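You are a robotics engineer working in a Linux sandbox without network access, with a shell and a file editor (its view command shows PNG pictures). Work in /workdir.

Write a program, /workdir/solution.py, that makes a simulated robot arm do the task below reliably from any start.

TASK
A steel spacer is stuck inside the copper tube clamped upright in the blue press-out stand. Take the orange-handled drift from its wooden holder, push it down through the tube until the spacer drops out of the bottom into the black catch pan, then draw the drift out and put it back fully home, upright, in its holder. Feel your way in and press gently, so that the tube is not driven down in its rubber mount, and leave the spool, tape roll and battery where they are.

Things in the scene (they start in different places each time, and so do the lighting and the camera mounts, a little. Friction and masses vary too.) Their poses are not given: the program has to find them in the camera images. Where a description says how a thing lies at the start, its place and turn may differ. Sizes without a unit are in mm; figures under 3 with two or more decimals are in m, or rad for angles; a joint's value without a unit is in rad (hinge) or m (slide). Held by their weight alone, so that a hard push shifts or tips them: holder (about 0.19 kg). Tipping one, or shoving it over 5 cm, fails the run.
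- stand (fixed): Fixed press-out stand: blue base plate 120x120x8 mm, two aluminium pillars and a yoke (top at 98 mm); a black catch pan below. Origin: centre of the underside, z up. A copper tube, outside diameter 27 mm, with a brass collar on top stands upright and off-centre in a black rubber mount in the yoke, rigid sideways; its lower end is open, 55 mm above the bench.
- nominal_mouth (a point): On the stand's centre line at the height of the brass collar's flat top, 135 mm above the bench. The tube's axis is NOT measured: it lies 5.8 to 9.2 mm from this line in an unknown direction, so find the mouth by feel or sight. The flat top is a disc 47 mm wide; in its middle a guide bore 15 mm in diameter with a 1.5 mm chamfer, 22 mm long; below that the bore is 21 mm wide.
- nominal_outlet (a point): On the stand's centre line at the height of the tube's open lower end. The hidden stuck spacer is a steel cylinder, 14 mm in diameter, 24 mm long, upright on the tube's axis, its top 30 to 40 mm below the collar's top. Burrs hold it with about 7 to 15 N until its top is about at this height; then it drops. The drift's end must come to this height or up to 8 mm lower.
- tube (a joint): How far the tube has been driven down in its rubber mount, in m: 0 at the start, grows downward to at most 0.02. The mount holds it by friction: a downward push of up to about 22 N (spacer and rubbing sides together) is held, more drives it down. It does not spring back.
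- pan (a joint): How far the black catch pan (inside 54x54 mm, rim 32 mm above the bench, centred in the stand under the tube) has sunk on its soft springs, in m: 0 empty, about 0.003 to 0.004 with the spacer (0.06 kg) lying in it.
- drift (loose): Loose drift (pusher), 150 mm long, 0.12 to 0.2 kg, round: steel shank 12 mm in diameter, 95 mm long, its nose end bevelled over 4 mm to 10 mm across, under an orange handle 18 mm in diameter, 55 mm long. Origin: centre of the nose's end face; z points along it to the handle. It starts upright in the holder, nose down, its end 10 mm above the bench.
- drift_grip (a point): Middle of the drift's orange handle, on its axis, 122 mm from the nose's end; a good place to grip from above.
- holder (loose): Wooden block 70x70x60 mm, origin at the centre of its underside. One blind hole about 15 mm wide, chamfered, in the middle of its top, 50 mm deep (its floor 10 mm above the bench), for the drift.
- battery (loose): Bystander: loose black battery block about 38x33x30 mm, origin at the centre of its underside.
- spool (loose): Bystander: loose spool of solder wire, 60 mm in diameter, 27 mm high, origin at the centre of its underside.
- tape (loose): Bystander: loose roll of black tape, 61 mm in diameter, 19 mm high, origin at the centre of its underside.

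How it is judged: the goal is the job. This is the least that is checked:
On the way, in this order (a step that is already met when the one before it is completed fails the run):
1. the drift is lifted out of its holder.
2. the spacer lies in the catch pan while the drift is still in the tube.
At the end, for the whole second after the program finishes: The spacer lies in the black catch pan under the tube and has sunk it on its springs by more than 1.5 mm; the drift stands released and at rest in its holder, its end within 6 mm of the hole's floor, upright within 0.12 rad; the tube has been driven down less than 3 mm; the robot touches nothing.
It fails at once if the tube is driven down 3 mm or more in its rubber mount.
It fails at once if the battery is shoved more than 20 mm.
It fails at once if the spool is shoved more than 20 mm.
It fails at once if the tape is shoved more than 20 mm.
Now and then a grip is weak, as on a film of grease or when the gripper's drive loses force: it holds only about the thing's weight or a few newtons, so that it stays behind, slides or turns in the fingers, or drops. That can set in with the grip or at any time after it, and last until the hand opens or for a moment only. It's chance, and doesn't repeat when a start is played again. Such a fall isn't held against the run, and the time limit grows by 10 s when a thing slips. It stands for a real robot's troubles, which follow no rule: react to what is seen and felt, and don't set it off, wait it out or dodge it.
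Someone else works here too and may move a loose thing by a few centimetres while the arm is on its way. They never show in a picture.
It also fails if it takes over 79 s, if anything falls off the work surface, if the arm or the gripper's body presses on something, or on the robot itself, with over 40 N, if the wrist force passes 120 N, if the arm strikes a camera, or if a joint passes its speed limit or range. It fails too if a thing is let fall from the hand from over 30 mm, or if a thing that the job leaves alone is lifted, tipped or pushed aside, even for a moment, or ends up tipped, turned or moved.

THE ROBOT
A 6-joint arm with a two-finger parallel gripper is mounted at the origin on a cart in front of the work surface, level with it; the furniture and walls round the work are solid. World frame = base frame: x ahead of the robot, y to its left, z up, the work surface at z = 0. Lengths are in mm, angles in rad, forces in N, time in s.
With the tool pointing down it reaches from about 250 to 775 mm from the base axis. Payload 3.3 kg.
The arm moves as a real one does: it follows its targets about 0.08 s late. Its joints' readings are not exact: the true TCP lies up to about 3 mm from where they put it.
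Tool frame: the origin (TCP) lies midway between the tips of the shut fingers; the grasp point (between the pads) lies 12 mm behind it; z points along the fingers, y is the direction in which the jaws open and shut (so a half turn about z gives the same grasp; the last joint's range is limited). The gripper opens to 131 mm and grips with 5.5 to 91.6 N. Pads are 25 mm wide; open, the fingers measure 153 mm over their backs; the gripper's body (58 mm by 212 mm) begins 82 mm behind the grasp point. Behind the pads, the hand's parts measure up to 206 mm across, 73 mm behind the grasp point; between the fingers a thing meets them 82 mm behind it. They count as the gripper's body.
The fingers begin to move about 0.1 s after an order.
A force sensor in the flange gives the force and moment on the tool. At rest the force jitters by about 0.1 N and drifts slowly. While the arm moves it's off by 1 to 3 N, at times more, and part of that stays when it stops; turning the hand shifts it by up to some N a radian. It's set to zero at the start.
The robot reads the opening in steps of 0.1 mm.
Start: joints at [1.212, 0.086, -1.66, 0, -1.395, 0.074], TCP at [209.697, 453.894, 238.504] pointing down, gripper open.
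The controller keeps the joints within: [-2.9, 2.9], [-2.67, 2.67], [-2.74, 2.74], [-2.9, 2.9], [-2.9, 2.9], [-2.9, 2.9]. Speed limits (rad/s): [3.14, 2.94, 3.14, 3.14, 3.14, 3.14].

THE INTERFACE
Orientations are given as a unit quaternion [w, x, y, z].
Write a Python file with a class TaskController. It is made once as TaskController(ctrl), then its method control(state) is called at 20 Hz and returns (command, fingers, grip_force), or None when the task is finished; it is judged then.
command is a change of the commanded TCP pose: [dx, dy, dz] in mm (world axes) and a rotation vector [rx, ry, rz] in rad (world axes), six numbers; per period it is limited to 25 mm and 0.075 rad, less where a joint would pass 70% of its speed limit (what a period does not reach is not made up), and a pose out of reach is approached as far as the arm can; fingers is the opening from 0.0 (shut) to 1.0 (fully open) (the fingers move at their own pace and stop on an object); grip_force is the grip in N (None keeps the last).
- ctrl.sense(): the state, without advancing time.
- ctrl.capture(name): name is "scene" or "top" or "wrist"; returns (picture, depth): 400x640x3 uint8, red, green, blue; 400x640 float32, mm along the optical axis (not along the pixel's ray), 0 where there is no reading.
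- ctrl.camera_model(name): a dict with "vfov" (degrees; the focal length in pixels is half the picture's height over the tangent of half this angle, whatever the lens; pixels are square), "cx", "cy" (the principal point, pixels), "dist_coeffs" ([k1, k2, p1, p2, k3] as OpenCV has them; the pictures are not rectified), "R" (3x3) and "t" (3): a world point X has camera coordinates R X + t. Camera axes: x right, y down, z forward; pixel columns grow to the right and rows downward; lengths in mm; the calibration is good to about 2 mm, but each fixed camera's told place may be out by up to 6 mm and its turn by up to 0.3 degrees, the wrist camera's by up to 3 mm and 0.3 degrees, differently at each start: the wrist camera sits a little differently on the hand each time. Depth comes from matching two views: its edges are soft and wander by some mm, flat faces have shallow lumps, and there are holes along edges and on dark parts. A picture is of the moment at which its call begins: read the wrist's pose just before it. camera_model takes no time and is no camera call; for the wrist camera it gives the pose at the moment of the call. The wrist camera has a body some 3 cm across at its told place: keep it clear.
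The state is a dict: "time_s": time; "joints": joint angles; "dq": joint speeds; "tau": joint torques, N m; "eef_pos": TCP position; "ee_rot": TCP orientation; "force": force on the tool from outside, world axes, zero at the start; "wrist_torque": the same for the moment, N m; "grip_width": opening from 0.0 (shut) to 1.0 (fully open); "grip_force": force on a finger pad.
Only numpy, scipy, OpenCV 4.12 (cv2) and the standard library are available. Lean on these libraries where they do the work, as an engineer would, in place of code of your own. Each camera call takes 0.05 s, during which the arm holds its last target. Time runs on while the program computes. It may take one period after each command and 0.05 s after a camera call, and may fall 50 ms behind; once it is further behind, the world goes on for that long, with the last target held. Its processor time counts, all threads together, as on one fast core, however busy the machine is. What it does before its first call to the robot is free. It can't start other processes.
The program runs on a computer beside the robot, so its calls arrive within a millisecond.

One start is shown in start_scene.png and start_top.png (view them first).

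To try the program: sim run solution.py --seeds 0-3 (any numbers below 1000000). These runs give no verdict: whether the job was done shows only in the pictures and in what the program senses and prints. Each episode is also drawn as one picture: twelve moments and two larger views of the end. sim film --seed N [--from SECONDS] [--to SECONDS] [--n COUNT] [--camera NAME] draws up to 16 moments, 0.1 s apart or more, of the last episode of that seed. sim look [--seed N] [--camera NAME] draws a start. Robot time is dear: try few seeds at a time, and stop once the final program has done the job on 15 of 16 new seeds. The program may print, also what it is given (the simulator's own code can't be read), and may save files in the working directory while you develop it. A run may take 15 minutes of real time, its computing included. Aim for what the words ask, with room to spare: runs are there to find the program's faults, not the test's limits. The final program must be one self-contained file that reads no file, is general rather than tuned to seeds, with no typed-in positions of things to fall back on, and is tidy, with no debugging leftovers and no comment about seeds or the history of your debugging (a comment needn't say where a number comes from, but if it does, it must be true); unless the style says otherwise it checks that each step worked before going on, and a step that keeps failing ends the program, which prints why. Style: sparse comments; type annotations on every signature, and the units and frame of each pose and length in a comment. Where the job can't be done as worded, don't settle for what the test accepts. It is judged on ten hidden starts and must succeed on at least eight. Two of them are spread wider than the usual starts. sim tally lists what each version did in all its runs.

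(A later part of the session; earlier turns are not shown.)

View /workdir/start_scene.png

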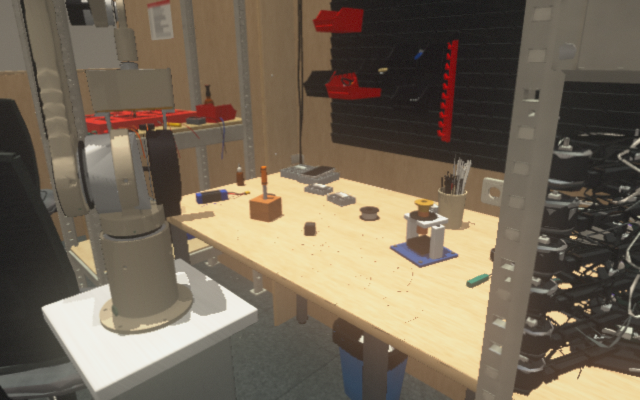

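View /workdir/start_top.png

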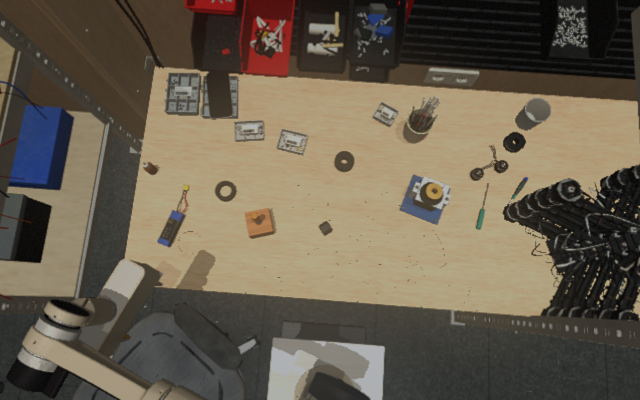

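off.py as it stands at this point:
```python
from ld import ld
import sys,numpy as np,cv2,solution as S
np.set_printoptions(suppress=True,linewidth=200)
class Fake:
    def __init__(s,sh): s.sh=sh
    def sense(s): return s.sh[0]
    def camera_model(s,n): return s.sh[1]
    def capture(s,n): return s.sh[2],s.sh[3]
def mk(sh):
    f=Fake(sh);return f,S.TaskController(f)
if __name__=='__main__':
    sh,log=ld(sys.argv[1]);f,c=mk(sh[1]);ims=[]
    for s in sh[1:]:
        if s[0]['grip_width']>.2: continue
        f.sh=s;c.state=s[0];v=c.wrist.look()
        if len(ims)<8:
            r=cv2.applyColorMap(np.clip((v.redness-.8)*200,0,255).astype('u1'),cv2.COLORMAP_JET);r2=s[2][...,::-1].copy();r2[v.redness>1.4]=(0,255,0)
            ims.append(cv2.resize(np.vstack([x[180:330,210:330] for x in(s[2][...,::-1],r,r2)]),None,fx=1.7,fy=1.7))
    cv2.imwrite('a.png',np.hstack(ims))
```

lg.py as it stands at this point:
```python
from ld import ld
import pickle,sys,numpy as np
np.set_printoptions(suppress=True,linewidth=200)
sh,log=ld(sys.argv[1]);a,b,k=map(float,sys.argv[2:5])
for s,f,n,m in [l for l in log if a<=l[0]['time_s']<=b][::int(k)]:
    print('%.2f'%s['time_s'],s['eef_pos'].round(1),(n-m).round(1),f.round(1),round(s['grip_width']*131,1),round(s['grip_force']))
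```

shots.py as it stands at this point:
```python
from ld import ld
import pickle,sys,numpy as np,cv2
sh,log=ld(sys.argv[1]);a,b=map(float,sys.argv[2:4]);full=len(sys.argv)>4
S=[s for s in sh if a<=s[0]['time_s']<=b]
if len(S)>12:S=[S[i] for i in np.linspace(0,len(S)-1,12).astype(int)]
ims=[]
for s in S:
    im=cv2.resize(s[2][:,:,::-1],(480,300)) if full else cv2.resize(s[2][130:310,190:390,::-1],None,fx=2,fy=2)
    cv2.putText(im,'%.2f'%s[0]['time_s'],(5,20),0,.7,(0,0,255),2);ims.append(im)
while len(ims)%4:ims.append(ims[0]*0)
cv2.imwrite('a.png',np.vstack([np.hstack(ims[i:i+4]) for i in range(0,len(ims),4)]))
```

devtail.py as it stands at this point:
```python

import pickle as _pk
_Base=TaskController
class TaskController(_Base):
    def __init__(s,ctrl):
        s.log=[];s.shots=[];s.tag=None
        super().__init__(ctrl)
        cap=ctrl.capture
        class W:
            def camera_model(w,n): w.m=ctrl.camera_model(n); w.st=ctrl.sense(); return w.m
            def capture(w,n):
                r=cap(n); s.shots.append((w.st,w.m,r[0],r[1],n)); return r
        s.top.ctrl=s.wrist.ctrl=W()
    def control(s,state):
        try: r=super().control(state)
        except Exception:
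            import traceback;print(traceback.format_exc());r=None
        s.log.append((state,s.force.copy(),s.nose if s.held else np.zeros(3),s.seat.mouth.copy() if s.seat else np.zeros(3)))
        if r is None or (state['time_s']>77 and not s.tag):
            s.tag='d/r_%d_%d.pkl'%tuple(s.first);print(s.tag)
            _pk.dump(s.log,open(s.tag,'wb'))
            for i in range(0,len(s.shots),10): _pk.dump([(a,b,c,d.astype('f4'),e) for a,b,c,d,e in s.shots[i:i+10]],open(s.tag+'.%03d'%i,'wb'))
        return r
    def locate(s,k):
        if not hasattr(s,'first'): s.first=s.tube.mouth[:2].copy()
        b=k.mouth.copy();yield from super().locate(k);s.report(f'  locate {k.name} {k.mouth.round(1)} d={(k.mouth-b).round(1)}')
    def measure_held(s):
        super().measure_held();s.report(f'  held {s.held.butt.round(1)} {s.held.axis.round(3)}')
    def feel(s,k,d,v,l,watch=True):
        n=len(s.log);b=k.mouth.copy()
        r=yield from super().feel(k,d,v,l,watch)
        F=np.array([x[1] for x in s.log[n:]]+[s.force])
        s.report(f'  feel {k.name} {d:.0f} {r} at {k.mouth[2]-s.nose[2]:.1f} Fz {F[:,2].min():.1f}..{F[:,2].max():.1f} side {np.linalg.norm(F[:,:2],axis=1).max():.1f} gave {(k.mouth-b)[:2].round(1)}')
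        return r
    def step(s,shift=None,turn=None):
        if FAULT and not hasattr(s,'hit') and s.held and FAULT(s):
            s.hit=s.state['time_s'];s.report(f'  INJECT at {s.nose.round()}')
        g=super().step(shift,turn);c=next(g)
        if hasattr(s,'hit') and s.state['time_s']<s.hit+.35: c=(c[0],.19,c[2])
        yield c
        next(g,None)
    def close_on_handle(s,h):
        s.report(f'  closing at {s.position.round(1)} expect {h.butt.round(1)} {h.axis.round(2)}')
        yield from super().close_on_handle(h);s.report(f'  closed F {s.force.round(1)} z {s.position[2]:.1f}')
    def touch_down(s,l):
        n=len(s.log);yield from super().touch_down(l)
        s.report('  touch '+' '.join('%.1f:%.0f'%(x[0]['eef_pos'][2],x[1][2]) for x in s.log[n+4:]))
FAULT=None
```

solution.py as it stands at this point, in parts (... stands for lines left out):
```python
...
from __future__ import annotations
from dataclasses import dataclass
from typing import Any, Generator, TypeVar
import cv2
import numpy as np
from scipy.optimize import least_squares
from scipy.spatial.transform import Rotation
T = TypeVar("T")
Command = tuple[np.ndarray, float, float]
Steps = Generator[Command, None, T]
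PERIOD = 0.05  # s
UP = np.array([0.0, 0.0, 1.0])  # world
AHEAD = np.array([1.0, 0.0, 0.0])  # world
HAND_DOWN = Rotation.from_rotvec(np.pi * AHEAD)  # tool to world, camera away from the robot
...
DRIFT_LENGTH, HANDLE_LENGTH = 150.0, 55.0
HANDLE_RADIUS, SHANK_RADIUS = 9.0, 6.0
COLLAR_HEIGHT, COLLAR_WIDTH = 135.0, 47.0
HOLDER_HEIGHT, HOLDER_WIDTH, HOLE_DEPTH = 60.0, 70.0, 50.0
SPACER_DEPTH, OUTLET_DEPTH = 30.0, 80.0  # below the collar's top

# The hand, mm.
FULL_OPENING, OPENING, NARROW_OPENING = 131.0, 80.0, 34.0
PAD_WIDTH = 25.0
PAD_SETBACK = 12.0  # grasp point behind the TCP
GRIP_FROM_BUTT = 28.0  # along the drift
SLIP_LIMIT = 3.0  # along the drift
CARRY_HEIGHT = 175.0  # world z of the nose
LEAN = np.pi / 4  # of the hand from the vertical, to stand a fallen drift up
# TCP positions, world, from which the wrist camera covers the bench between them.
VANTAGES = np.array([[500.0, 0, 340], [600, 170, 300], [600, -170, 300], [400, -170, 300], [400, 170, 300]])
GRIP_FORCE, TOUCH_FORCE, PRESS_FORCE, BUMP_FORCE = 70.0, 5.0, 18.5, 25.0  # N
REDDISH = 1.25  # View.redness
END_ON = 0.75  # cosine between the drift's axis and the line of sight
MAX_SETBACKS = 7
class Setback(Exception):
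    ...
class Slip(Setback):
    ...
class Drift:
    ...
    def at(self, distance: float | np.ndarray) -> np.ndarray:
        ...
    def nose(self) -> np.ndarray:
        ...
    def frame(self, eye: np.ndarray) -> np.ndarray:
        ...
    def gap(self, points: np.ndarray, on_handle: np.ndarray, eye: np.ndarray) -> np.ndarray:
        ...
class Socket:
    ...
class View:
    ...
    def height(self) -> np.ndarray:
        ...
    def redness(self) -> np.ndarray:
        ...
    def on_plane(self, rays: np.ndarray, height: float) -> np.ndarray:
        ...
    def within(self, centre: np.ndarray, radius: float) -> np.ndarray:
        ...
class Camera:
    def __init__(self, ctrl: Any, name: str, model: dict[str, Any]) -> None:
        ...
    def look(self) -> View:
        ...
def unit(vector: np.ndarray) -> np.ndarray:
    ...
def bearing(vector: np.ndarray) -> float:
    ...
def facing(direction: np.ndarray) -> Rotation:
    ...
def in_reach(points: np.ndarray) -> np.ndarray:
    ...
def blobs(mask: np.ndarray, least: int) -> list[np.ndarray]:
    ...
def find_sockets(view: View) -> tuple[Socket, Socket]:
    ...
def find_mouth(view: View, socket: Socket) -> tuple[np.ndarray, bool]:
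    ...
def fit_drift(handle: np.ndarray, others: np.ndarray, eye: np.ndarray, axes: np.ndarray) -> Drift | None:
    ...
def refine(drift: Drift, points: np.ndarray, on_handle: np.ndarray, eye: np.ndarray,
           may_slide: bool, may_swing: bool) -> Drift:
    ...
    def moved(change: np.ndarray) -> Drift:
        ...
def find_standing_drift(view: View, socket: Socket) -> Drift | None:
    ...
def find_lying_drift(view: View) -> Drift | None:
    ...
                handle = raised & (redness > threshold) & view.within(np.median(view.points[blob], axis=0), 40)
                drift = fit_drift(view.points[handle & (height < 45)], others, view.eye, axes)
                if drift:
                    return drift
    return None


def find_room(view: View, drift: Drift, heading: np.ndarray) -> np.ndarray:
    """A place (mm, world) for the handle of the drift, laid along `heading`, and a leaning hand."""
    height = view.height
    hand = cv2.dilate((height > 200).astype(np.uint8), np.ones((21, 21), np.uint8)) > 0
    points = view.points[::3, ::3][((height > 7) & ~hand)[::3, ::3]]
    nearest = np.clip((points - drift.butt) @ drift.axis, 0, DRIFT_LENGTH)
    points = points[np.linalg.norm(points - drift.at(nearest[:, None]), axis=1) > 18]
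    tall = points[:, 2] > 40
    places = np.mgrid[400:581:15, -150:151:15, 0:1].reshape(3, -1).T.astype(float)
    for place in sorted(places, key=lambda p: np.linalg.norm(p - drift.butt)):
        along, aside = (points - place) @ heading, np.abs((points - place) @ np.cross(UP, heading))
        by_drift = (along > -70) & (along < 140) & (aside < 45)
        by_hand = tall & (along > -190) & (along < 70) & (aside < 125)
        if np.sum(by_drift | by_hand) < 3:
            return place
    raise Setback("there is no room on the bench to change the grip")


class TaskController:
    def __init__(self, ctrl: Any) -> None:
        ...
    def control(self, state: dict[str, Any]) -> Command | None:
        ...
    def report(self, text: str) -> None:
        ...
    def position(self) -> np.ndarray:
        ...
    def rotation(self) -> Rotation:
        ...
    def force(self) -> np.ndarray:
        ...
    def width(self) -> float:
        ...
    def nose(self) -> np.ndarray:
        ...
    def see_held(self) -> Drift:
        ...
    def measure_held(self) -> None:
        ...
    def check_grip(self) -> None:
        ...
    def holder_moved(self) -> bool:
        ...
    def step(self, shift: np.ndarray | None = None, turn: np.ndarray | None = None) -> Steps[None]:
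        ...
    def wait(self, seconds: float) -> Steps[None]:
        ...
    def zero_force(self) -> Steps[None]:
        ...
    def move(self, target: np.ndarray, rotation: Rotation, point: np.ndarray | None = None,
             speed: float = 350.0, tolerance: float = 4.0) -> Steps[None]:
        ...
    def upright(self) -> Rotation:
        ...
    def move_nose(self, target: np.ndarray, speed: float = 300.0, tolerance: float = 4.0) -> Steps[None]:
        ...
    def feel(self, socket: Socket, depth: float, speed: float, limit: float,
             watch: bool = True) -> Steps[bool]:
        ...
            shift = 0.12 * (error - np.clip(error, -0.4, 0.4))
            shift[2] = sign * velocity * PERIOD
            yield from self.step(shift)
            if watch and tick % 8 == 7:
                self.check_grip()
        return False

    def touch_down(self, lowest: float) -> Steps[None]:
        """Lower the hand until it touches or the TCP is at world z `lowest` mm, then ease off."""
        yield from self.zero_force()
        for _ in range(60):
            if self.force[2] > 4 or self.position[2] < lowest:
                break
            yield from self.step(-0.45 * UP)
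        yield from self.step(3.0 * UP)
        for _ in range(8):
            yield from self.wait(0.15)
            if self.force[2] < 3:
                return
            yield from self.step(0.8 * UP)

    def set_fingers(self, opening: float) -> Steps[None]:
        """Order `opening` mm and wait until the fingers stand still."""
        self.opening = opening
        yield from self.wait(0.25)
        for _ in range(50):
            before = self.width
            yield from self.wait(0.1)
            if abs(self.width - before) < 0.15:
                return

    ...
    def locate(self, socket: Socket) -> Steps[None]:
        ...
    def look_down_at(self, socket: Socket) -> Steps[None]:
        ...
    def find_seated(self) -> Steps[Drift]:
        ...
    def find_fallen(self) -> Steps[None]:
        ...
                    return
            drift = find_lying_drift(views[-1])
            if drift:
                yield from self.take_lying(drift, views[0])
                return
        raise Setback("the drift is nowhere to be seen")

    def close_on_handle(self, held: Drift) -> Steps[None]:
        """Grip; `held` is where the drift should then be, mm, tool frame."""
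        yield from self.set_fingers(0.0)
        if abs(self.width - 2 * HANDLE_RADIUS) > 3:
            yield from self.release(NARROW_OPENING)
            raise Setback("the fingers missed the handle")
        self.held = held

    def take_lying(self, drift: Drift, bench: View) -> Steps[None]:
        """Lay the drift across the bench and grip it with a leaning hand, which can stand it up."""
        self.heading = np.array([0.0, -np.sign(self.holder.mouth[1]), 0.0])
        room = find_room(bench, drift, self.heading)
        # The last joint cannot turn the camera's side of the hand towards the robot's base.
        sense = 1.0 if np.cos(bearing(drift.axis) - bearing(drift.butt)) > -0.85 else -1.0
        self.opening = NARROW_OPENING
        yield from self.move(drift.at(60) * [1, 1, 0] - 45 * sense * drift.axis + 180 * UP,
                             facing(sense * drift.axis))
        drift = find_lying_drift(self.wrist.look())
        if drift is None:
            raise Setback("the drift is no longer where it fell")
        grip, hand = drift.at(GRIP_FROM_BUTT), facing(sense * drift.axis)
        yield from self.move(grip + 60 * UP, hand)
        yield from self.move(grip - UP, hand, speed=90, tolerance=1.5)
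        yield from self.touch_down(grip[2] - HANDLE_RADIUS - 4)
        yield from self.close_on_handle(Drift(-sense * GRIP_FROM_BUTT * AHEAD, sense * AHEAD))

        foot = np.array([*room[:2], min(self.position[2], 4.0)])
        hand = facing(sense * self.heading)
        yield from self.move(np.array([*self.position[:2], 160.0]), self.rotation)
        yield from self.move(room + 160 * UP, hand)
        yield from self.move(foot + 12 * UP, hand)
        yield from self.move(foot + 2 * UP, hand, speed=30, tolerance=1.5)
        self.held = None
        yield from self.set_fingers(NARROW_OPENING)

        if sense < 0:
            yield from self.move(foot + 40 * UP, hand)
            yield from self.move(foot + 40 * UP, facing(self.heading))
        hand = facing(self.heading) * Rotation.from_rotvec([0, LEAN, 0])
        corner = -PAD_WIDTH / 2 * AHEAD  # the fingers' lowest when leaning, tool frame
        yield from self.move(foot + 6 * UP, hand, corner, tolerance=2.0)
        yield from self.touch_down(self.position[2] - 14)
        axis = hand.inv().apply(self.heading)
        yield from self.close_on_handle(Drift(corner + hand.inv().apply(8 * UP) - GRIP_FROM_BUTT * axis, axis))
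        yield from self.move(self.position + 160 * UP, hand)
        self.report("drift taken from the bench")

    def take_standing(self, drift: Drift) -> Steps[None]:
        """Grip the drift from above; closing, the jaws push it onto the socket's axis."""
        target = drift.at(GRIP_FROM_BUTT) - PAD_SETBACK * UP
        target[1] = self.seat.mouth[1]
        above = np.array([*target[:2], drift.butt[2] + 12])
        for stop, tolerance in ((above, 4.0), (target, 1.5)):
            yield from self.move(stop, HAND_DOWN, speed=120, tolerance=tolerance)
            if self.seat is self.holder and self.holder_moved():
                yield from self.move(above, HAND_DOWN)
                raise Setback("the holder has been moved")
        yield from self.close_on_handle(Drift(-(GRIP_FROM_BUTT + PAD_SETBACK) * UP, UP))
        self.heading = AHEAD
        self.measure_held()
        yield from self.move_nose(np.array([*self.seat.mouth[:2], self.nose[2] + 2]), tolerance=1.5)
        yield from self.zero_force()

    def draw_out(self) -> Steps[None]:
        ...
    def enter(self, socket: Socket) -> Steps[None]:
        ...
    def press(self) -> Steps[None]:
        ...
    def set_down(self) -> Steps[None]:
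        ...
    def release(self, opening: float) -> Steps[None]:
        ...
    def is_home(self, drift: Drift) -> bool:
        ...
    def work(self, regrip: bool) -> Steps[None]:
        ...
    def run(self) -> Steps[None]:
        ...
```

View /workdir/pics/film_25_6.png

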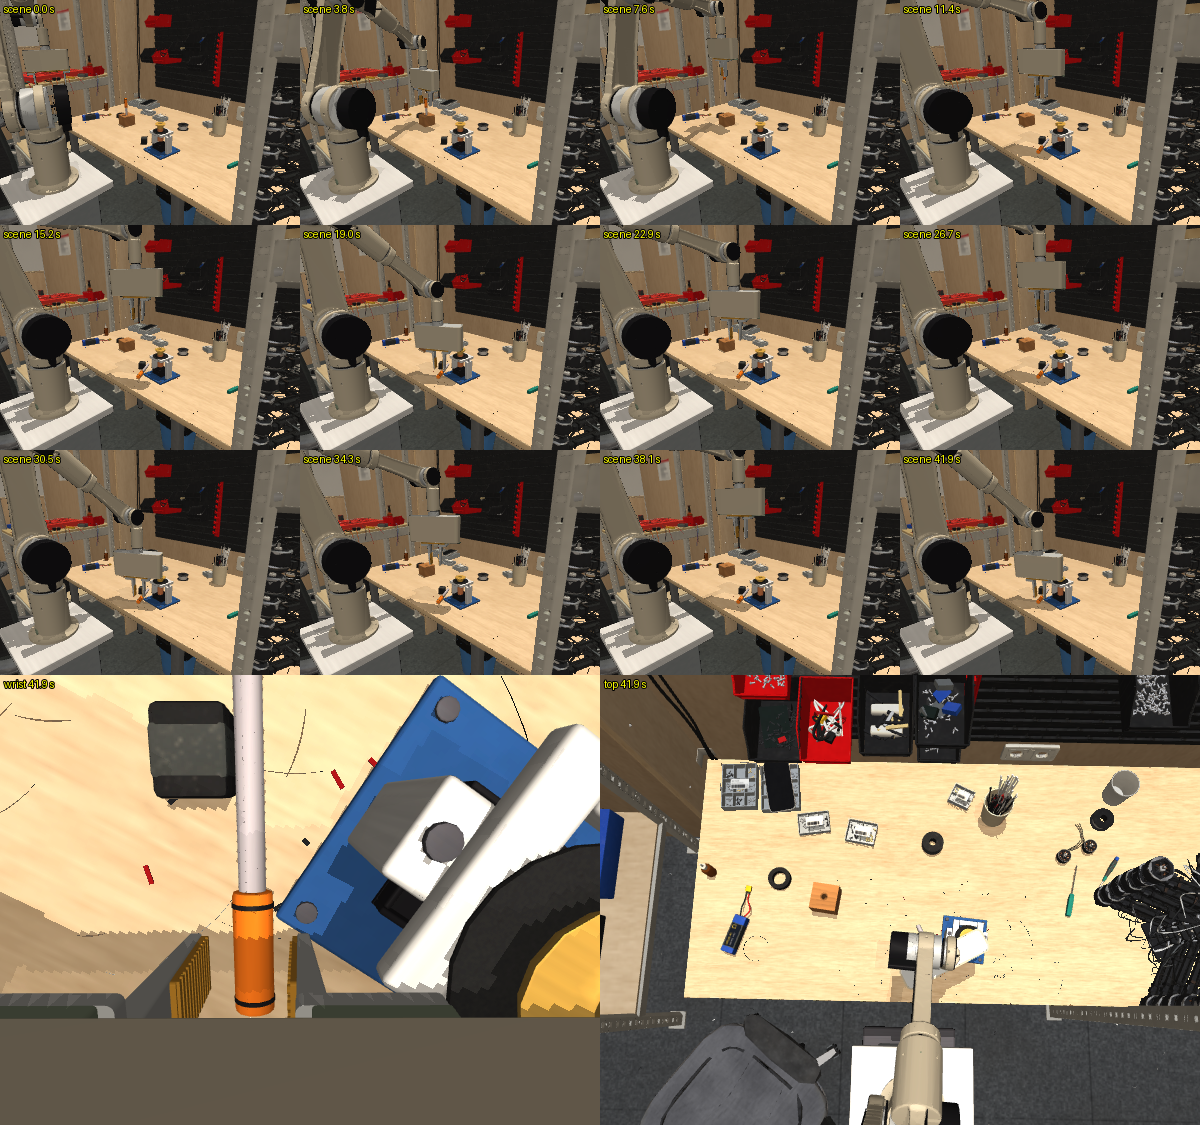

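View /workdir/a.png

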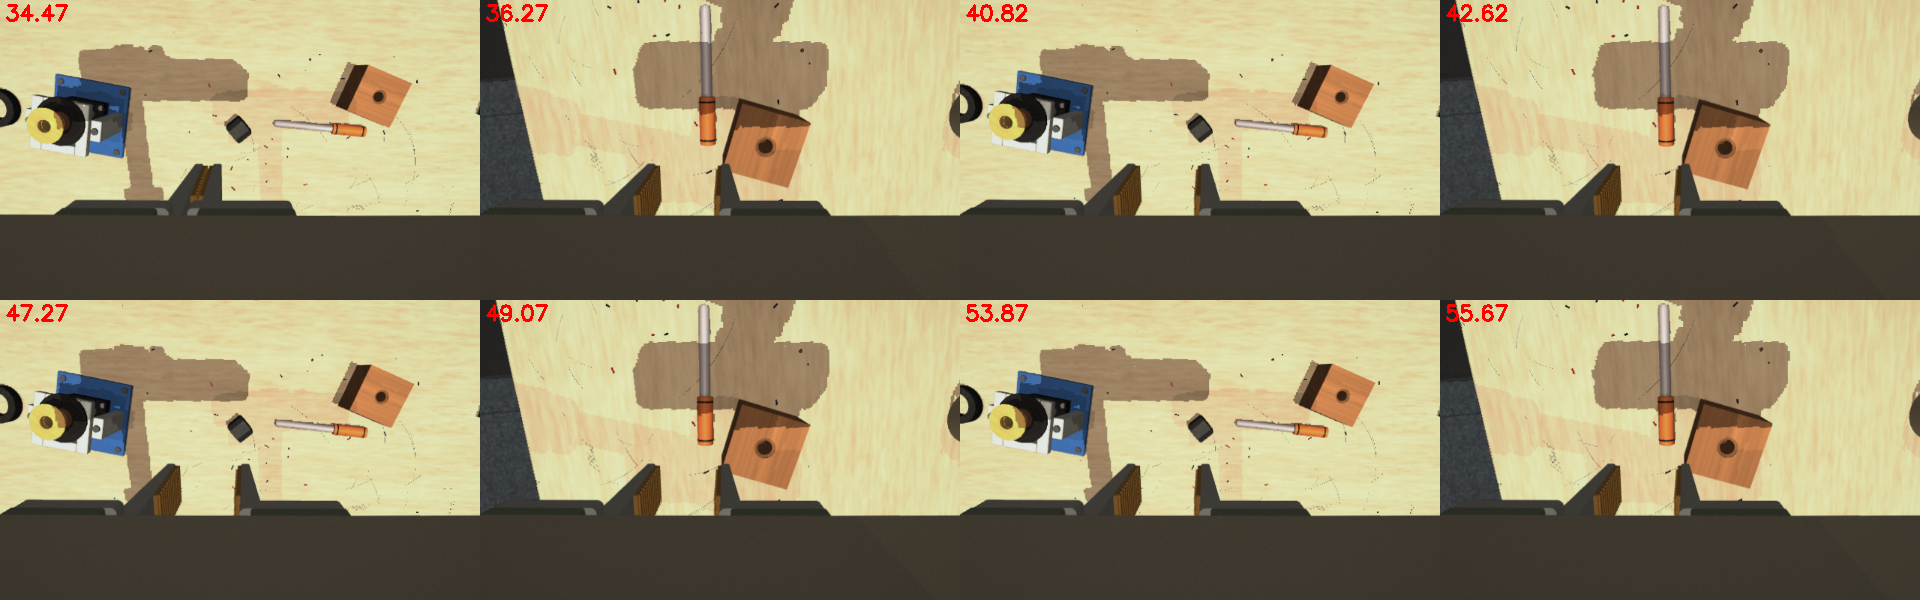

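```bash
cd /workdir; python3 - <<'E'
s=open('solution.py').read()
def rep(a,b,n=1):
    global s
    assert s.count(a)==n,a
    s=s.replace(a,b)
def cut(a,b,new):
    global s
    i=s.index(a);j=s.index(b,i) if b else len(s)
    s=s[:i]+new+s[j:]
cut('def find_room','class TaskController','''def find_obstacles(view: View, drift: Drift) -> np.ndarray:
    """Points (mm, world) on all that stands on the bench, but for the lying drift."""
    height = view.height
    hand = cv2.dilate((height > 170).astype(np.uint8), np.ones((21, 21), np.uint8)) > 0
    points = view.points[::2, ::2][((height > 6) & ~hand)[::2, ::2]]
    nearest = np.clip((points - drift.butt) @ drift.axis, 0, DRIFT_LENGTH)
    return points[np.linalg.norm(points - drift.at(nearest[:, None]), axis=1) > HANDLE_RADIUS + 5]


def diameter_at(distance: float) -> float:
    """Of the drift, `distance` mm from its butt, mm."""
    return 2 * (HANDLE_RADIUS if distance < HANDLE_LENGTH else SHANK_RADIUS)


def choose_grip(obstacles: np.ndarray, drift: Drift) -> float:
    """Where an upright hand has room to grip the lying drift, mm from its butt."""
    def clearance(distance: float) -> float:
        offset, z = obstacles - drift.at(distance), obstacles[:, 2]
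        along, aside = np.abs(facing(drift.axis).inv().apply(offset)[:, :2]).T
        finger_backs = (diameter_at(distance) + FINGER_PLAY) / 2 + FINGER_THICKNESS + 0.15 * z
        to_fingers = np.maximum(along - PAD_WIDTH / 2, aside - finger_backs)
        to_body = np.max([along - BODY_THICKNESS / 2, aside - BODY_WIDTH / 2, BODY_SETBACK - z], axis=0)
        return np.sort(np.append(np.minimum(to_fingers, to_body), np.full(5, 10.0)))[4]

    best = max((GRIP_FROM_BUTT, 40.0, 72.0, 85.0, 14.0, 100.0, 115.0, 132.0), key=clearance)
    if clearance(best) < 0:
        raise Setback("the fallen drift lies where the hand has no room to grip it")
    return best


def find_room(obstacles: np.ndarray, drift: Drift, heading: np.ndarray, grip: float) -> np.ndarray:
    """A place on the bench (mm, world) for the middle of the drift's handle.

    The drift is laid along `heading`, held `grip` mm from its butt; then the hand leans back.
    """
    places = np.mgrid[400:581:15, -150:151:15, 0:1].reshape(3, -1).T.astype(float)
    for place in sorted(places, key=lambda p: np.linalg.norm(p - drift.butt)):
        along, aside, _ = facing(heading).inv().apply(obstacles - place).T
        headroom = 48 + np.abs(along + 78)  # under the leaning body
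        headroom[(along > -50) & (along < grip + 15)] = BODY_SETBACK - 8
        by_body = (obstacles[:, 2] > headroom) & (np.abs(aside) < BODY_WIDTH / 2 + 12)
        by_drift = (along > -65) & (along < 140) & (np.abs(aside) < 42)
        if np.sum(by_drift | by_body) < 5:
            return place
    raise Setback("there is no room on the bench to change the grip")


''')
rep('''FULL_OPENING, OPENING, NARROW_OPENING = 131.0, 80.0, 34.0
PAD_WIDTH = 25.0
''','''FULL_OPENING, OPENING = 131.0, 80.0
FINGER_PLAY = 14.0  # opening beyond the diameter of a lying drift
PAD_WIDTH, FINGER_THICKNESS = 25.0, 11.0
BODY_WIDTH, BODY_THICKNESS, BODY_SETBACK = 212.0, 58.0, 85.0  # the last from the TCP
''')
cut('    def touch_down','    def set_fingers','''    def touch_down(self, reach: float) -> Steps[None]:
        """Lower the hand by up to `reach` mm until it touches, then ease off."""
        yield from self.zero_force()
        lowest = self.position[2] - reach
        for _ in range(60):
            if self.force[2] > 3 or self.position[2] < lowest:
                break
            yield from self.step(-0.4 * UP)
        clear = self.position[2] + 1.3
        yield from self.step(1.5 * UP)
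        for tick in range(30):
            if tick > 8 and self.force[2] < 3:
                return
            yield from self.step(0.2 * (clear - self.position[2]) * UP)

''')
cut('    def close_on_handle','    def take_standing','''    def close_on(self, held: Drift, diameter: float = 2 * HANDLE_RADIUS) -> Steps[None]:
        """Grip a part `diameter` mm thick; the drift should then be at `held`, mm, tool frame."""
        before = self.opening
        yield from self.set_fingers(0.0)
        if abs(self.width - diameter) > 3:
            yield from self.release(before)
            raise Setback("the fingers missed the drift")
        self.held = held

    def take_lying(self, drift: Drift, survey: View) -> Steps[None]:
        """Lay the drift across a free part of the bench, and take it there with a leaning hand."""
        # The last joint cannot turn the camera's side of the hand towards the robot's base.
        sense = 1.0 if np.cos(bearing(drift.axis) - bearing(drift.butt)) > -0.85 else -1.0
        self.opening = 2 * HANDLE_RADIUS + FINGER_PLAY
        yield from self.move(drift.at(70 - 50 * sense) * [1, 1, 0] + 200 * UP, facing(sense * drift.axis))
        close_up = self.wrist.look()
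        drift = find_lying_drift(close_up)
        if drift is None:
            raise Setback("the drift is no longer where it fell")
        obstacles = np.vstack([find_obstacles(view, drift) for view in (survey, close_up)])
        grip = choose_grip(obstacles, drift)
        self.heading = np.array([0.0, -np.copysign(1, self.holder.mouth[1]), 0.0])
        room = find_room(obstacles, drift, self.heading, grip)

        spot, hand = drift.at(grip), facing(sense * drift.axis)
        self.opening = diameter_at(grip) + FINGER_PLAY
        yield from self.move(spot + 75 * UP, hand, tolerance=2.0)
        yield from self.move(spot + UP, hand, speed=80, tolerance=1.5)
        yield from self.touch_down(15)
        yield from self.close_on(Drift(-sense * grip * AHEAD, sense * AHEAD), diameter_at(grip))
        room[2] = min(self.position[2], 4.0)

        spot, hand = room + (grip - GRIP_FROM_BUTT) * self.heading, facing(sense * self.heading)
        yield from self.move(np.array([*self.position[:2], 160.0]), self.rotation)
        yield from self.move(spot + 155 * UP, hand)
        yield from self.move(spot + 12 * UP, hand)
        yield from self.move(spot + 2 * UP, hand, speed=30, tolerance=1.5)
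        self.held = None
        yield from self.set_fingers(2 * HANDLE_RADIUS + FINGER_PLAY)
        if sense < 0:
            yield from self.move(spot + 45 * UP, hand)
            yield from self.move(room + 45 * UP, facing(self.heading))
        yield from self.take_leaning(room)
        self.report("drift taken from the bench")

    def take_leaning(self, spot: np.ndarray) -> Steps[None]:
        """Grip the handle that lies along the heading, over `spot` (mm, world), and lift it."""
        hand = facing(self.heading) * Rotation.from_rotvec([0, LEAN, 0])
        corner = -PAD_WIDTH / 2 * AHEAD  # the fingers' lowest, tool frame
        yield from self.move(spot + 6 * UP, hand, corner, tolerance=2.0)
        yield from self.touch_down(14)
        axis, up = hand.inv().apply([self.heading, UP])
        yield from self.close_on(Drift(corner + HANDLE_RADIUS * up - GRIP_FROM_BUTT * axis, axis))
        yield from self.move(self.position + 150 * UP, hand)

''')
rep("self.close_on_handle(","self.close_on(")
open('solution.py','w').write(s)
t=open('devtail.py').read()
t=t.replace("close_on_handle(s,h)","close_on(s,h,d=18)").replace("close_on_handle(h)","close_on(h,d)")
open('devtail.py','w').write(t)
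E
rm d/r_*;(cat solution.py devtail.py; echo 'FAULT=lambda s: not s.seat and s.pressed==(s.holder.mouth[1]<0) and abs(s.nose[1]-(s.holder.mouth[1]+s.tube.mouth[1])/2)<40') > dev.py; sim run dev.py --seeds 5-6 | grep -v ' held '
```

```text
seed 5: ran (77.79 s, 0.34 s of it while the program computed)
  peaks (forces smoothed over 0.04 s; joint_speed as a share of its limit): {'wrist_N': 16.84, 'joint_speed': 0.62}
  printed:
      3.4 s    locate holder [ 535.2 -222.4   58.5] d=[ 9.2 -7.3 -1.5]
      5.3 s    closing at [ 534.2 -222.2  118.3] expect [ -0.  -0. -40.] [0. 0. 1.]
      5.9 s    closed F [ 2.3 -0.3  0.4] z 118.3
      7.7 s    feel holder 12 True at 12.0 Fz -1.3..0.6 side 1.2 gave [0. 0.]
      8.2 s    feel holder -4 True at -3.9 Fz -1.1..0.7 side 0.9 gave [0. 0.]
      8.2 s  drift drawn out of the holder
     12.2 s    locate tube [500.3 219.9 133.1] d=[ 1.9 -0.8 -1.9]
     15.4 s    feel tube 7 True at 7.0 Fz -0.2..0.9 side 1.0 gave [0. 0.]
     16.5 s    feel tube 26 True at 25.9 Fz -0.1..0.8 side 0.8 gave [0. 0.]
     21.3 s    feel tube 84 True at 83.7 Fz 0.2..4.6 side 0.9 gave [0. 0.]
     21.9 s  the nose is past the outlet and free: the spacer is out
     23.7 s    feel tube 12 True at 12.3 Fz -1.5..0.8 side 4.5 gave [-0.2  0.5]
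     24.2 s    feel tube -4 True at -3.7 Fz -1.1..0.9 side 2.1 gave [-0.1  0. ]
     24.2 s  drift drawn out of the tube
     26.1 s    INJECT at [492.  27. 175.]
     26.7 s  the drift left the fingers
     30.0 s  the fallen drift lies where the hand has no room to grip it
     34.3 s  the fallen drift lies where the hand has no room to grip it
     43.6 s    touch 7.5:0 7.5:0 7.5:0 7.5:0 7.5:0 7.5:0 7.3:0 7.0:0 6.4:0 5.8:-0 5.1:-0 4.6:-0 4.1:-0 3.6:-0 3.1:-0 2.7:0 2.3:0 1.9:0 1.5:0 1.1:1 0.7:0 0.3:0 -0.1:-0 -0.3:16 -0.3:17 -0.3:17 -0.3:17 -0.3:17 -0.3:17 -0.3:17 -0.3:17 -0.3:17 -0.3:17 -0.3:13 -0.2:7 -0.2:6
     43.6 s    closing at [ 4.846e+02 -1.421e+02 -2.000e-01] expect [-85.  -0.  -0.] [1. 0. 0.]
     43.9 s    closed F [-0.1 -0.4 -1.2] z 2.1
     51.8 s    touch 16.3:0 16.5:0 16.5:-0 16.6:-0 16.7:-1 16.7:-0 16.7:-0 16.5:-0 16.1:-1 15.5:-0 14.9:-0 14.4:-1 13.7:-1 13.1:-0 12.5:-0 12.0:-1 11.6:-1 11.1:-0 10.6:-0 10.2:-1 9.8:-1 9.5:3 9.4:6 9.3:7 9.4:7 9.3:7 9.3:7 9.3:7 9.3:7 9.3:7 9.3:7 9.3:7 9.3:7 9.3:7 9.4:7 9.4:6 9.5:3
     51.8 s    closing at [550.4 -80.9   9.7] expect [-25.9   0.  -26.2] [ 0.71 -0.    0.71]
     52.1 s    closed F [-0.1  0.1 -2.1] z 13.0
     53.2 s  drift taken from the bench
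     57.9 s    locate holder [ 533.4 -220.6   57. ] d=[-1.8  1.8 -1.5]
     60.7 s    feel holder 7 False at 2.9 Fz -0.4..7.1 side 0.9 gave [0. 0.]
     60.7 s  the nose is on the rim of the holder
     62.1 s    locate holder [ 531.9 -219.5   57. ] d=[-1.5  1.1 -0. ]
     65.5 s    feel holder 7 False at 5.7 Fz -0.5..6.9 side 1.0 gave [0. 0.]
     65.5 s  the nose is on the rim of the holder
     67.0 s    locate holder [ 532.4 -220.    57. ] d=[ 0.5 -0.5  0. ]
     70.0 s    feel holder 7 True at 6.9 Fz -1.0..0.4 side 1.1 gave [0. 0.]
     71.6 s    feel holder 45 True at 44.6 Fz -0.5..0.4 side 0.9 gave [0. 0.]
     72.7 s    feel holder 53 False at 51.1 Fz -1.0..5.9 side 1.1 gave [0. 0.]
     76.2 s    locate holder [ 536.4 -219.9   58.6] d=[1.  0.  1.5]
     76.2 s  done: the drift is home
    d/r_498_220.pkl
seed 6: ran (29.73 s, 0.18 s of it while the program computed)
  peaks (forces smoothed over 0.04 s; joint_speed as a share of its limit): {'wrist_N': 3.6, 'joint_speed': 0.54}
  printed:
      1.9 s    locate holder [532.3 240.6  61.1] d=[1.5 5.9 1.1]
      3.7 s    closing at [532.6 240.6 122. ] expect [ -0.  -0. -40.] [0. 0. 1.]
      4.3 s    closed F [ 1.5 -2.   0.2] z 122.0
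      5.8 s    feel holder 12 True at 12.4 Fz -1.6..0.7 side 1.2 gave [0. 0.]
      6.4 s    feel holder -4 True at -4.0 Fz -0.7..1.6 side 0.6 gave [0. 0.]
      6.4 s  drift drawn out of the holder
      8.5 s    INJECT at [464.  80. 174.]
      9.1 s  the drift left the fingers
     11.9 s  the fallen drift lies where the hand has no room to grip it
     15.5 s  the fallen drift lies where the hand has no room to grip it
     19.0 s  the fallen drift lies where the hand has no room to grip it
     22.1 s  the fallen drift lies where the hand has no room to grip it
     25.2 s  the fallen drift lies where the hand has no room to grip it
     28.3 s  the fallen drift lies where the hand has no room to grip it
     28.3 s  giving up: the steps above keep failing
    d/r_427_-135.pkl
seed 5 drawn, picture: /workdir/pics/film_27_5.png
seed 6 drawn, picture: /workdir/pics/film_27_6.png
2 run
```

```bash
cd /workdir; cat > t8.py <<'E'
from off import *
ims=[]
for fn,t0 in(('d/r_498_220.pkl',27),('d/r_427_-135.pkl',9.2)):
    sh,log=ld(fn);sh=[s for s in sh if s[0]['time_s']>t0][:2];f,c=mk(sh[0]);V=[]
    for s in sh:f.sh=s;V.append(c.wrist.look())
    d=S.find_lying_drift(V[1]);print(S.find_lying_drift(V[0]),d)
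    row=[sh[1][2][...,::-1]]
    for v in V:
        o=S.find_obstacles(v,d);q=S.facing(d.axis).inv().apply(o-d.butt);im=np.zeros((400,400,3),'u1')
        col=cv2.applyColorMap(np.clip(o[:,2]*2,0,255).astype('u1')[:,None],cv2.COLORMAP_JET)[:,0]
        for p,k in zip(q,col):cv2.circle(im,(int(200+p[1]*1.5),int(300-p[0]*1.5)),1,k.tolist(),-1)
        cv2.line(im,(200,300),(200,75),(255,255,255));row.append(im)
    ims.append(np.hstack(row))
cv2.imwrite('a.png',np.vstack(ims))
E
python3 t8.py;  python3 lg.py d/r_498_220.pkl 59.5 61 2; python3 lg.py d/r_498_220.pkl 64.5 65.7 2; cp a.png b.png; python3 shots.py d/r_498_220.pkl 57 70.2 full
```

View /workdir/b.png

View /workdir/a.png

```text
Drift(butt=array([ 472.66624617, -228.41789045,    7.18532369]), axis=array([ 0.0859182 ,  0.9959503 , -0.02647767])) Drift(butt=array([ 483.11345505, -229.02456164,   18.43871323]), axis=array([0.14181784, 0.98987275, 0.00629666]))
Drift(butt=array([377.91465617, -84.49037883,  19.60317128]), axis=array([0.34911129, 0.93568939, 0.05105557])) Drift(butt=array([377.16176739, -87.63605618,  20.32731422]), axis=array([0.36459266, 0.93046222, 0.03622514]))
59.54 [ 531.  -219.5  178.9] [ 533.8 -220.5   63.8] [ 0.1 -0.1 -0.1] 16.6 70
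59.64 [ 531.4 -219.4  178.9] [ 534.3 -220.4   63.7] [-0.4 -0.1  0.4] 16.6 70
59.74 [ 532.  -219.4  178.9] [ 535.2 -220.4   63.8] [-0.5 -0.   0.2] 16.6 70
59.84 [ 532.6 -219.4  178.8] [ 536.  -220.3   63.7] [-0.4  0.4  0.2] 16.6 70
59.94 [ 531.9 -219.4  177.8] [ 535.3 -220.4   62.6] [-0.1  0.1 -0. ] 16.6 70
60.04 [ 530.6 -219.5  176. ] [ 533.8 -220.4   60.8] [-0.1 -0.6 -0.1] 16.6 70
60.14 [ 530.  -219.5  174.3] [ 533.  -220.4   59.2] [ 0.4 -0.6 -0.3] 16.6 70
60.24 [ 529.9 -219.5  173. ] [ 532.9 -220.4   57.8] [ 0.2 -0.5  0.4] 16.6 70
60.34 [ 529.8 -219.5  171.8] [ 532.8 -220.4   56.6] [-0.2 -0.5  0.2] 16.6 70
60.44 [ 529.8 -219.4  170.7] [ 532.7 -220.4   55.5] [-0.3 -0.6 -0.3] 16.6 70
60.54 [ 529.9 -219.5  169.8] [ 532.8 -220.6   54.7] [-0.4 -0.3  2.6] 16.6 70
60.64 [ 530.2 -219.8  169.5] [ 533.1 -220.9   54.4] [-0.8 -0.2  5.4] 16.6 70
60.74 [ 530.4 -219.8  168.9] [ 533.4 -221.    53.7] [ 0.5 -0.1 -0.6] 16.6 70
60.84 [ 530.5 -219.6  168.5] [ 533.2 -220.8   53.3] [ 0.5 -1.1  0.1] 16.6 70
60.94 [ 528.1 -219.4  171.7] [ 529.9 -220.3   56.5] [-0.4 -0.8 -1.8] 16.6 70
64.54 [ 530.2 -218.   180.6] [ 533.1 -219.    62.5] [0.4 0.1 0.5] 16.6 70
64.64 [ 529.7 -218.   178.9] [ 532.5 -219.1   60.8] [ 0.4 -0.3  0.7] 16.6 70
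64.74 [ 529.2 -218.   176.9] [ 531.8 -219.1   58.8] [ 0.2 -0.  -0.2] 16.6 70
64.84 [ 529.1 -218.   175.2] [ 531.5 -219.1   57.1] [ 0.4 -0.5 -0.1] 16.6 70
64.94 [ 529.1 -218.   173.9] [ 531.4 -219.1   55.8] [ 0.4 -0.   0.1] 16.6 70
65.04 [ 529.1 -218.   172.8] [ 531.4 -219.1   54.6] [ 0.  -0.2  0.4] 16.6 70
65.14 [ 529.1 -217.9  171.7] [ 531.4 -219.1   53.6] [ 0.9 -0.4  0.2] 16.6 70
65.24 [ 529.2 -217.9  170.7] [ 531.5 -219.    52.6] [ 0.3 -0.5  0.2] 16.6 70
65.34 [ 529.2 -218.   169.8] [ 531.5 -219.2   51.7] [ 0.4 -0.2  2.5] 16.6 70
65.44 [ 529.5 -218.2  169.5] [ 531.8 -219.5   51.4] [ 0.2 -0.3  5.8] 16.6 70
65.54 [ 529.6 -218.3  169.2] [ 532.  -219.7   51.1] [-0.1 -0.5  7.5] 16.6 70
65.64 [ 529.6 -218.3  169.2] [ 531.8 -219.7   51.1] [ 0.1 -0.7  5.4] 16.6 70
```

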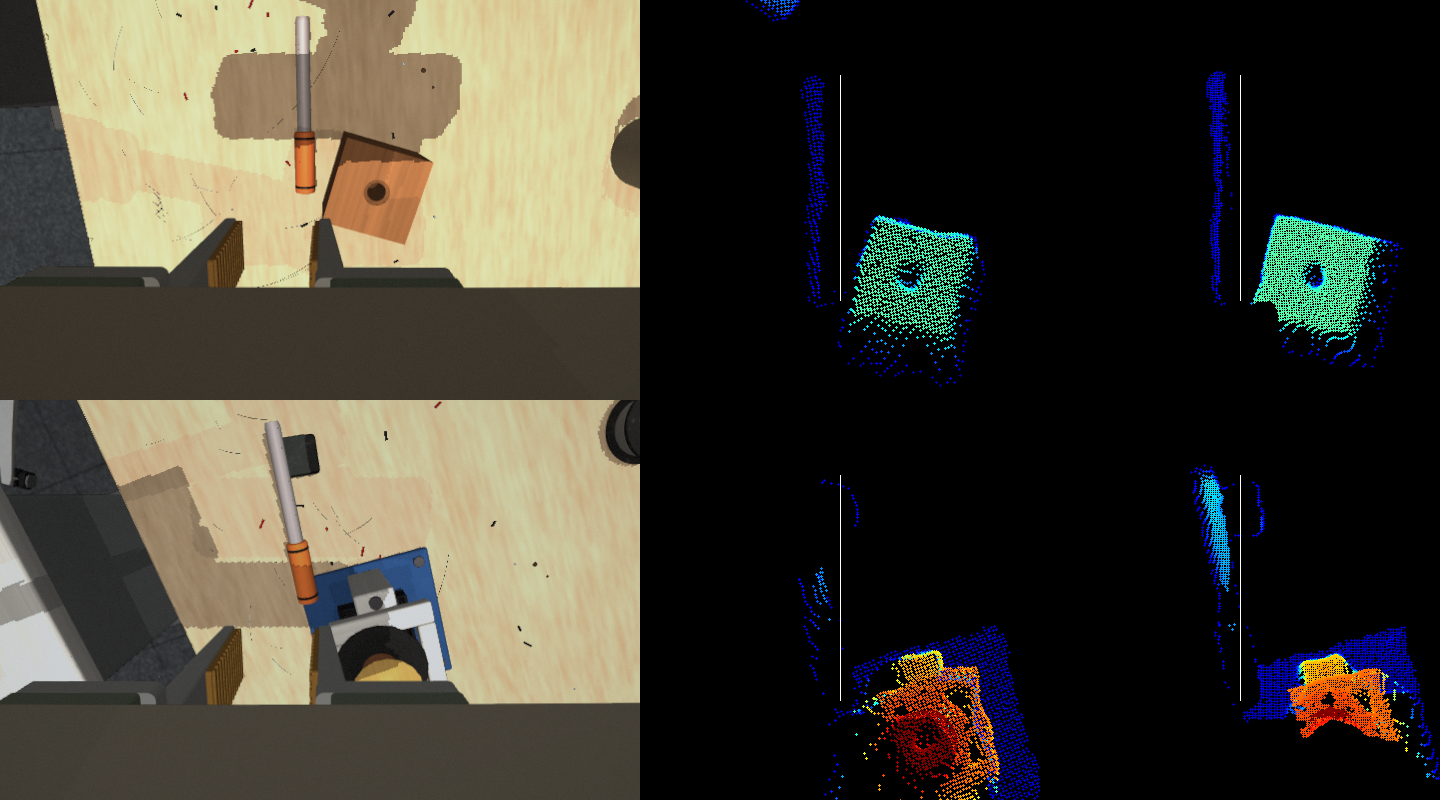

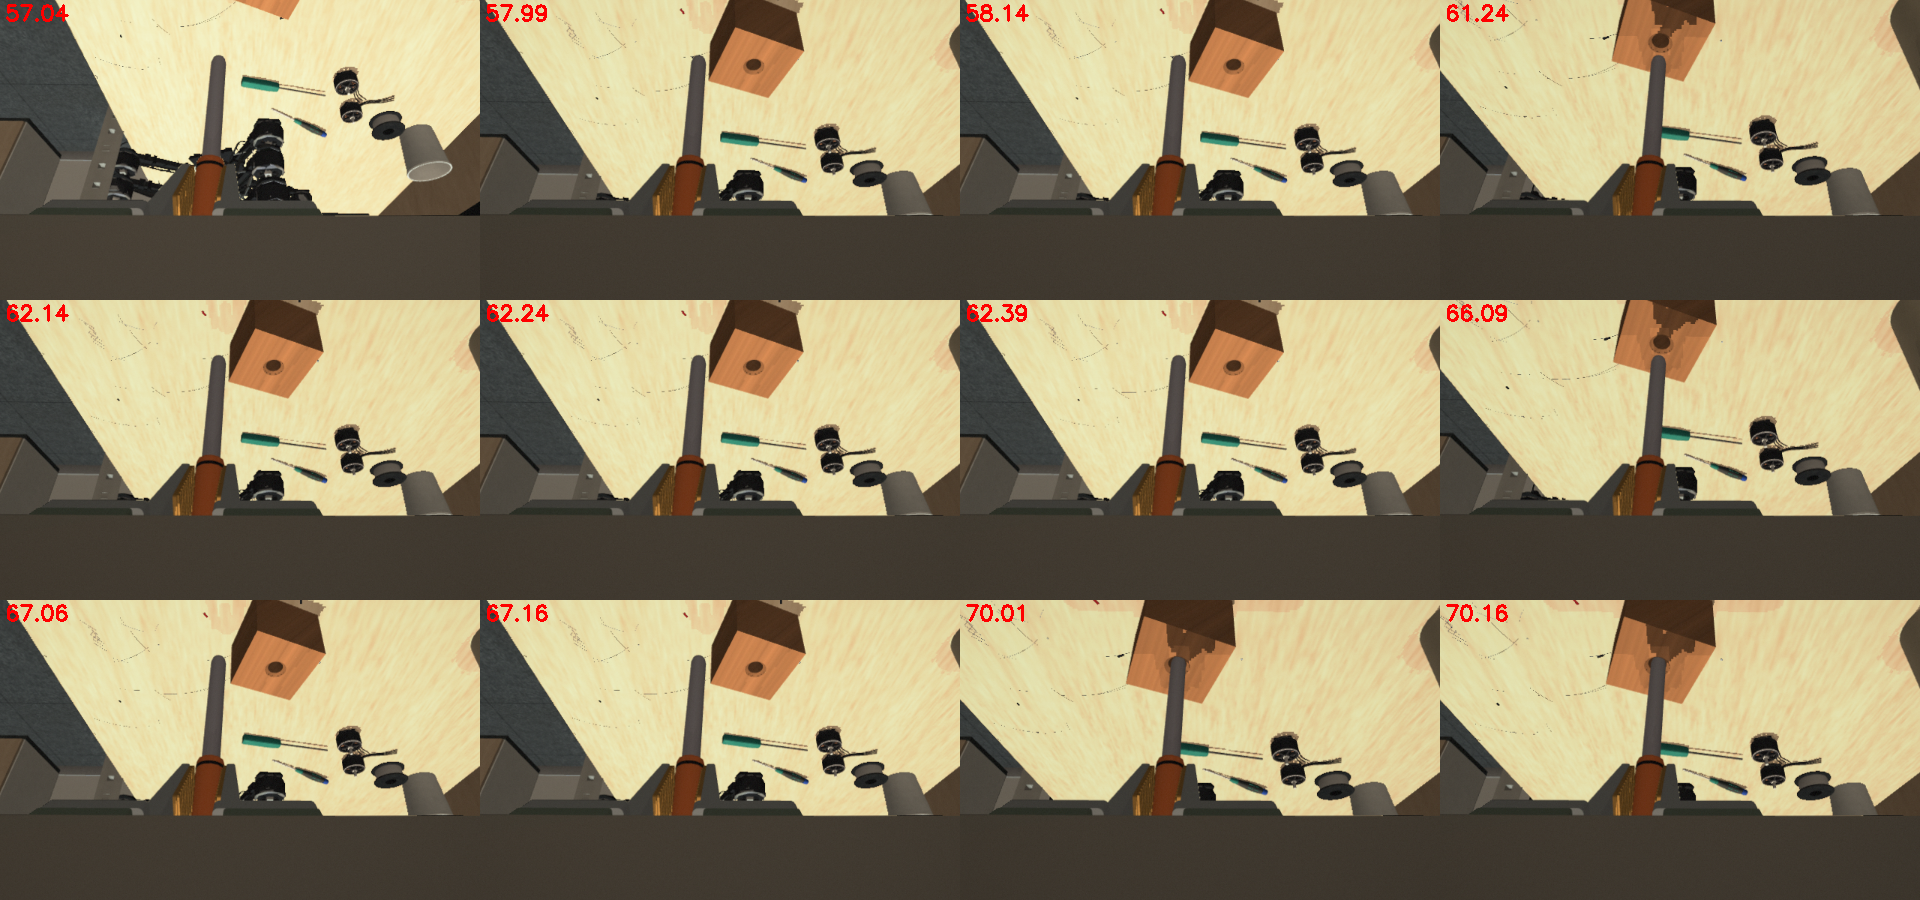

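```bash
cd /workdir; cat > t9.py <<'E'
from off import *
import pickle,glob
def test(s,mouth,tag):
    f,c=mk(s);v=c.wrist.look();k=S.Socket('holder',np.array(mouth),70)
    try:m,wh=S.find_mouth(v,k)
    except Exception: return
    z=v.points[...,2];L=m[2]
    P=v.on_plane(v.rays.reshape(-1,3),L).reshape(400,640,3);r=np.hypot(P[...,0]-m[0],P[...,1]-m[1])
    out=[]
    for th in(1.5,3):
        b=S.blobs((r<16)&~(z>L-th),30)
        out.append(P[max(b,key=np.sum)].mean(0)[:2].round(1) if b else None)
    g=s[2][...,0].astype(float);ref=np.median(g[(r>14)&(r<18)]);b=S.blobs((r<16)&(g<.6*ref),30)
    t=cv2.morphologyEx((v.within(m,70)&(abs(z-L)<2.5)).astype('u1'),cv2.MORPH_OPEN,np.ones((3,3)))>0
    print(tag,'rect',m.round(1),wh,'dip',*out,'dark',P[max(b,key=np.sum)].mean(0)[:2].round(1) if b else None,'rect3d',np.hstack(cv2.minAreaRect(v.points[t][:,:2].astype('f4'))[:2]).round(1))
sh,log=ld('d/r_498_220.pkl')
for s in sh:
    t=s[0]['time_s']
    if 57.7<t<58.0 or 61.9<t<62.2 or 66.8<t<67.1: test(s,[533,-220,58.],'%.2f'%t)
for s in sh:
    t=s[0]['time_s']
    if 11.9<t<12.3: test(s,[500,220,133.],'tube %.2f'%t)
for fn in glob.glob('d/q_*'):
    out,_=pickle.load(open(fn,'rb'));s=out[10];test(s,[*s[0]['eef_pos'][:2]+[25,0],60],fn)
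E
python3 t9.py
```

```text
57.94 rect [ 533.  -220.9   57. ] True dip [ 533.1 -221.7] [ 533.3 -220.7] dark [ 533.7 -221. ] rect3d [ 533.7 -223.9   72.1   72.6]
57.99 rect [ 533.4 -220.7   57. ] True dip [ 532.6 -221.6] [ 532.9 -220.7] dark [ 533.8 -221. ] rect3d [ 534.7 -222.8   70.7   72.2]
62.14 rect [ 532.9 -219.5   56.9] True dip [ 532.1 -221. ] [ 532.2 -220. ] dark [ 532.3 -219.9] rect3d [ 533.2 -222.2   71.4   71.5]
62.19 rect [ 531.9 -219.5   57. ] True dip [ 531.6 -221. ] [ 532.  -219.9] dark [ 532.3 -219.8] rect3d [ 532.2 -222.2   71.    71.9]
67.01 rect [ 532.6 -220.    57. ] True dip [ 531.9 -221.2] [ 531.8 -220.3] dark [ 532.2 -219.8] rect3d [ 532.7 -222.    71.3   71.3]
67.06 rect [ 532.4 -219.6   57. ] True dip [ 531.  -220.8] [ 531.1 -219.6] dark [ 532.2 -219.8] rect3d [ 532.8 -221.9   69.8   70.7]
tube 12.24 rect [500.3 219.9 133.1] False dip [499.5 219.4] [499.5 219.4] dark [498.4 221.7] rect3d [499.2 220.3  42.1  40.8]
tube 12.29 rect [500.3 219.6 133. ] False dip [499.8 219.2] [499.8 219.1] dark [498.5 221.6] rect3d [500.2 219.8  41.   41.2]
d/q_525_-203.pkl rect [593.5 157.3  60.5] True dip [593.9 157.5] [594.3 157.4] dark None rect3d [593.1 157.9  68.   68.1]
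d/q_629_-159.pkl rect [577.8 269.9  58.2] True dip [577.8 269.4] [578.2 268.9] dark [578.2 270.6] rect3d [577.5 270.1  69.   69.7]
d/q_561_243.pkl rect [ 553.9 -131.6   60.6] True dip [ 554.2 -132.5] [ 554.4 -132.6] dark [ 552.2 -131.5] rect3d [ 553.7 -131.7   66.4   68.2]
```

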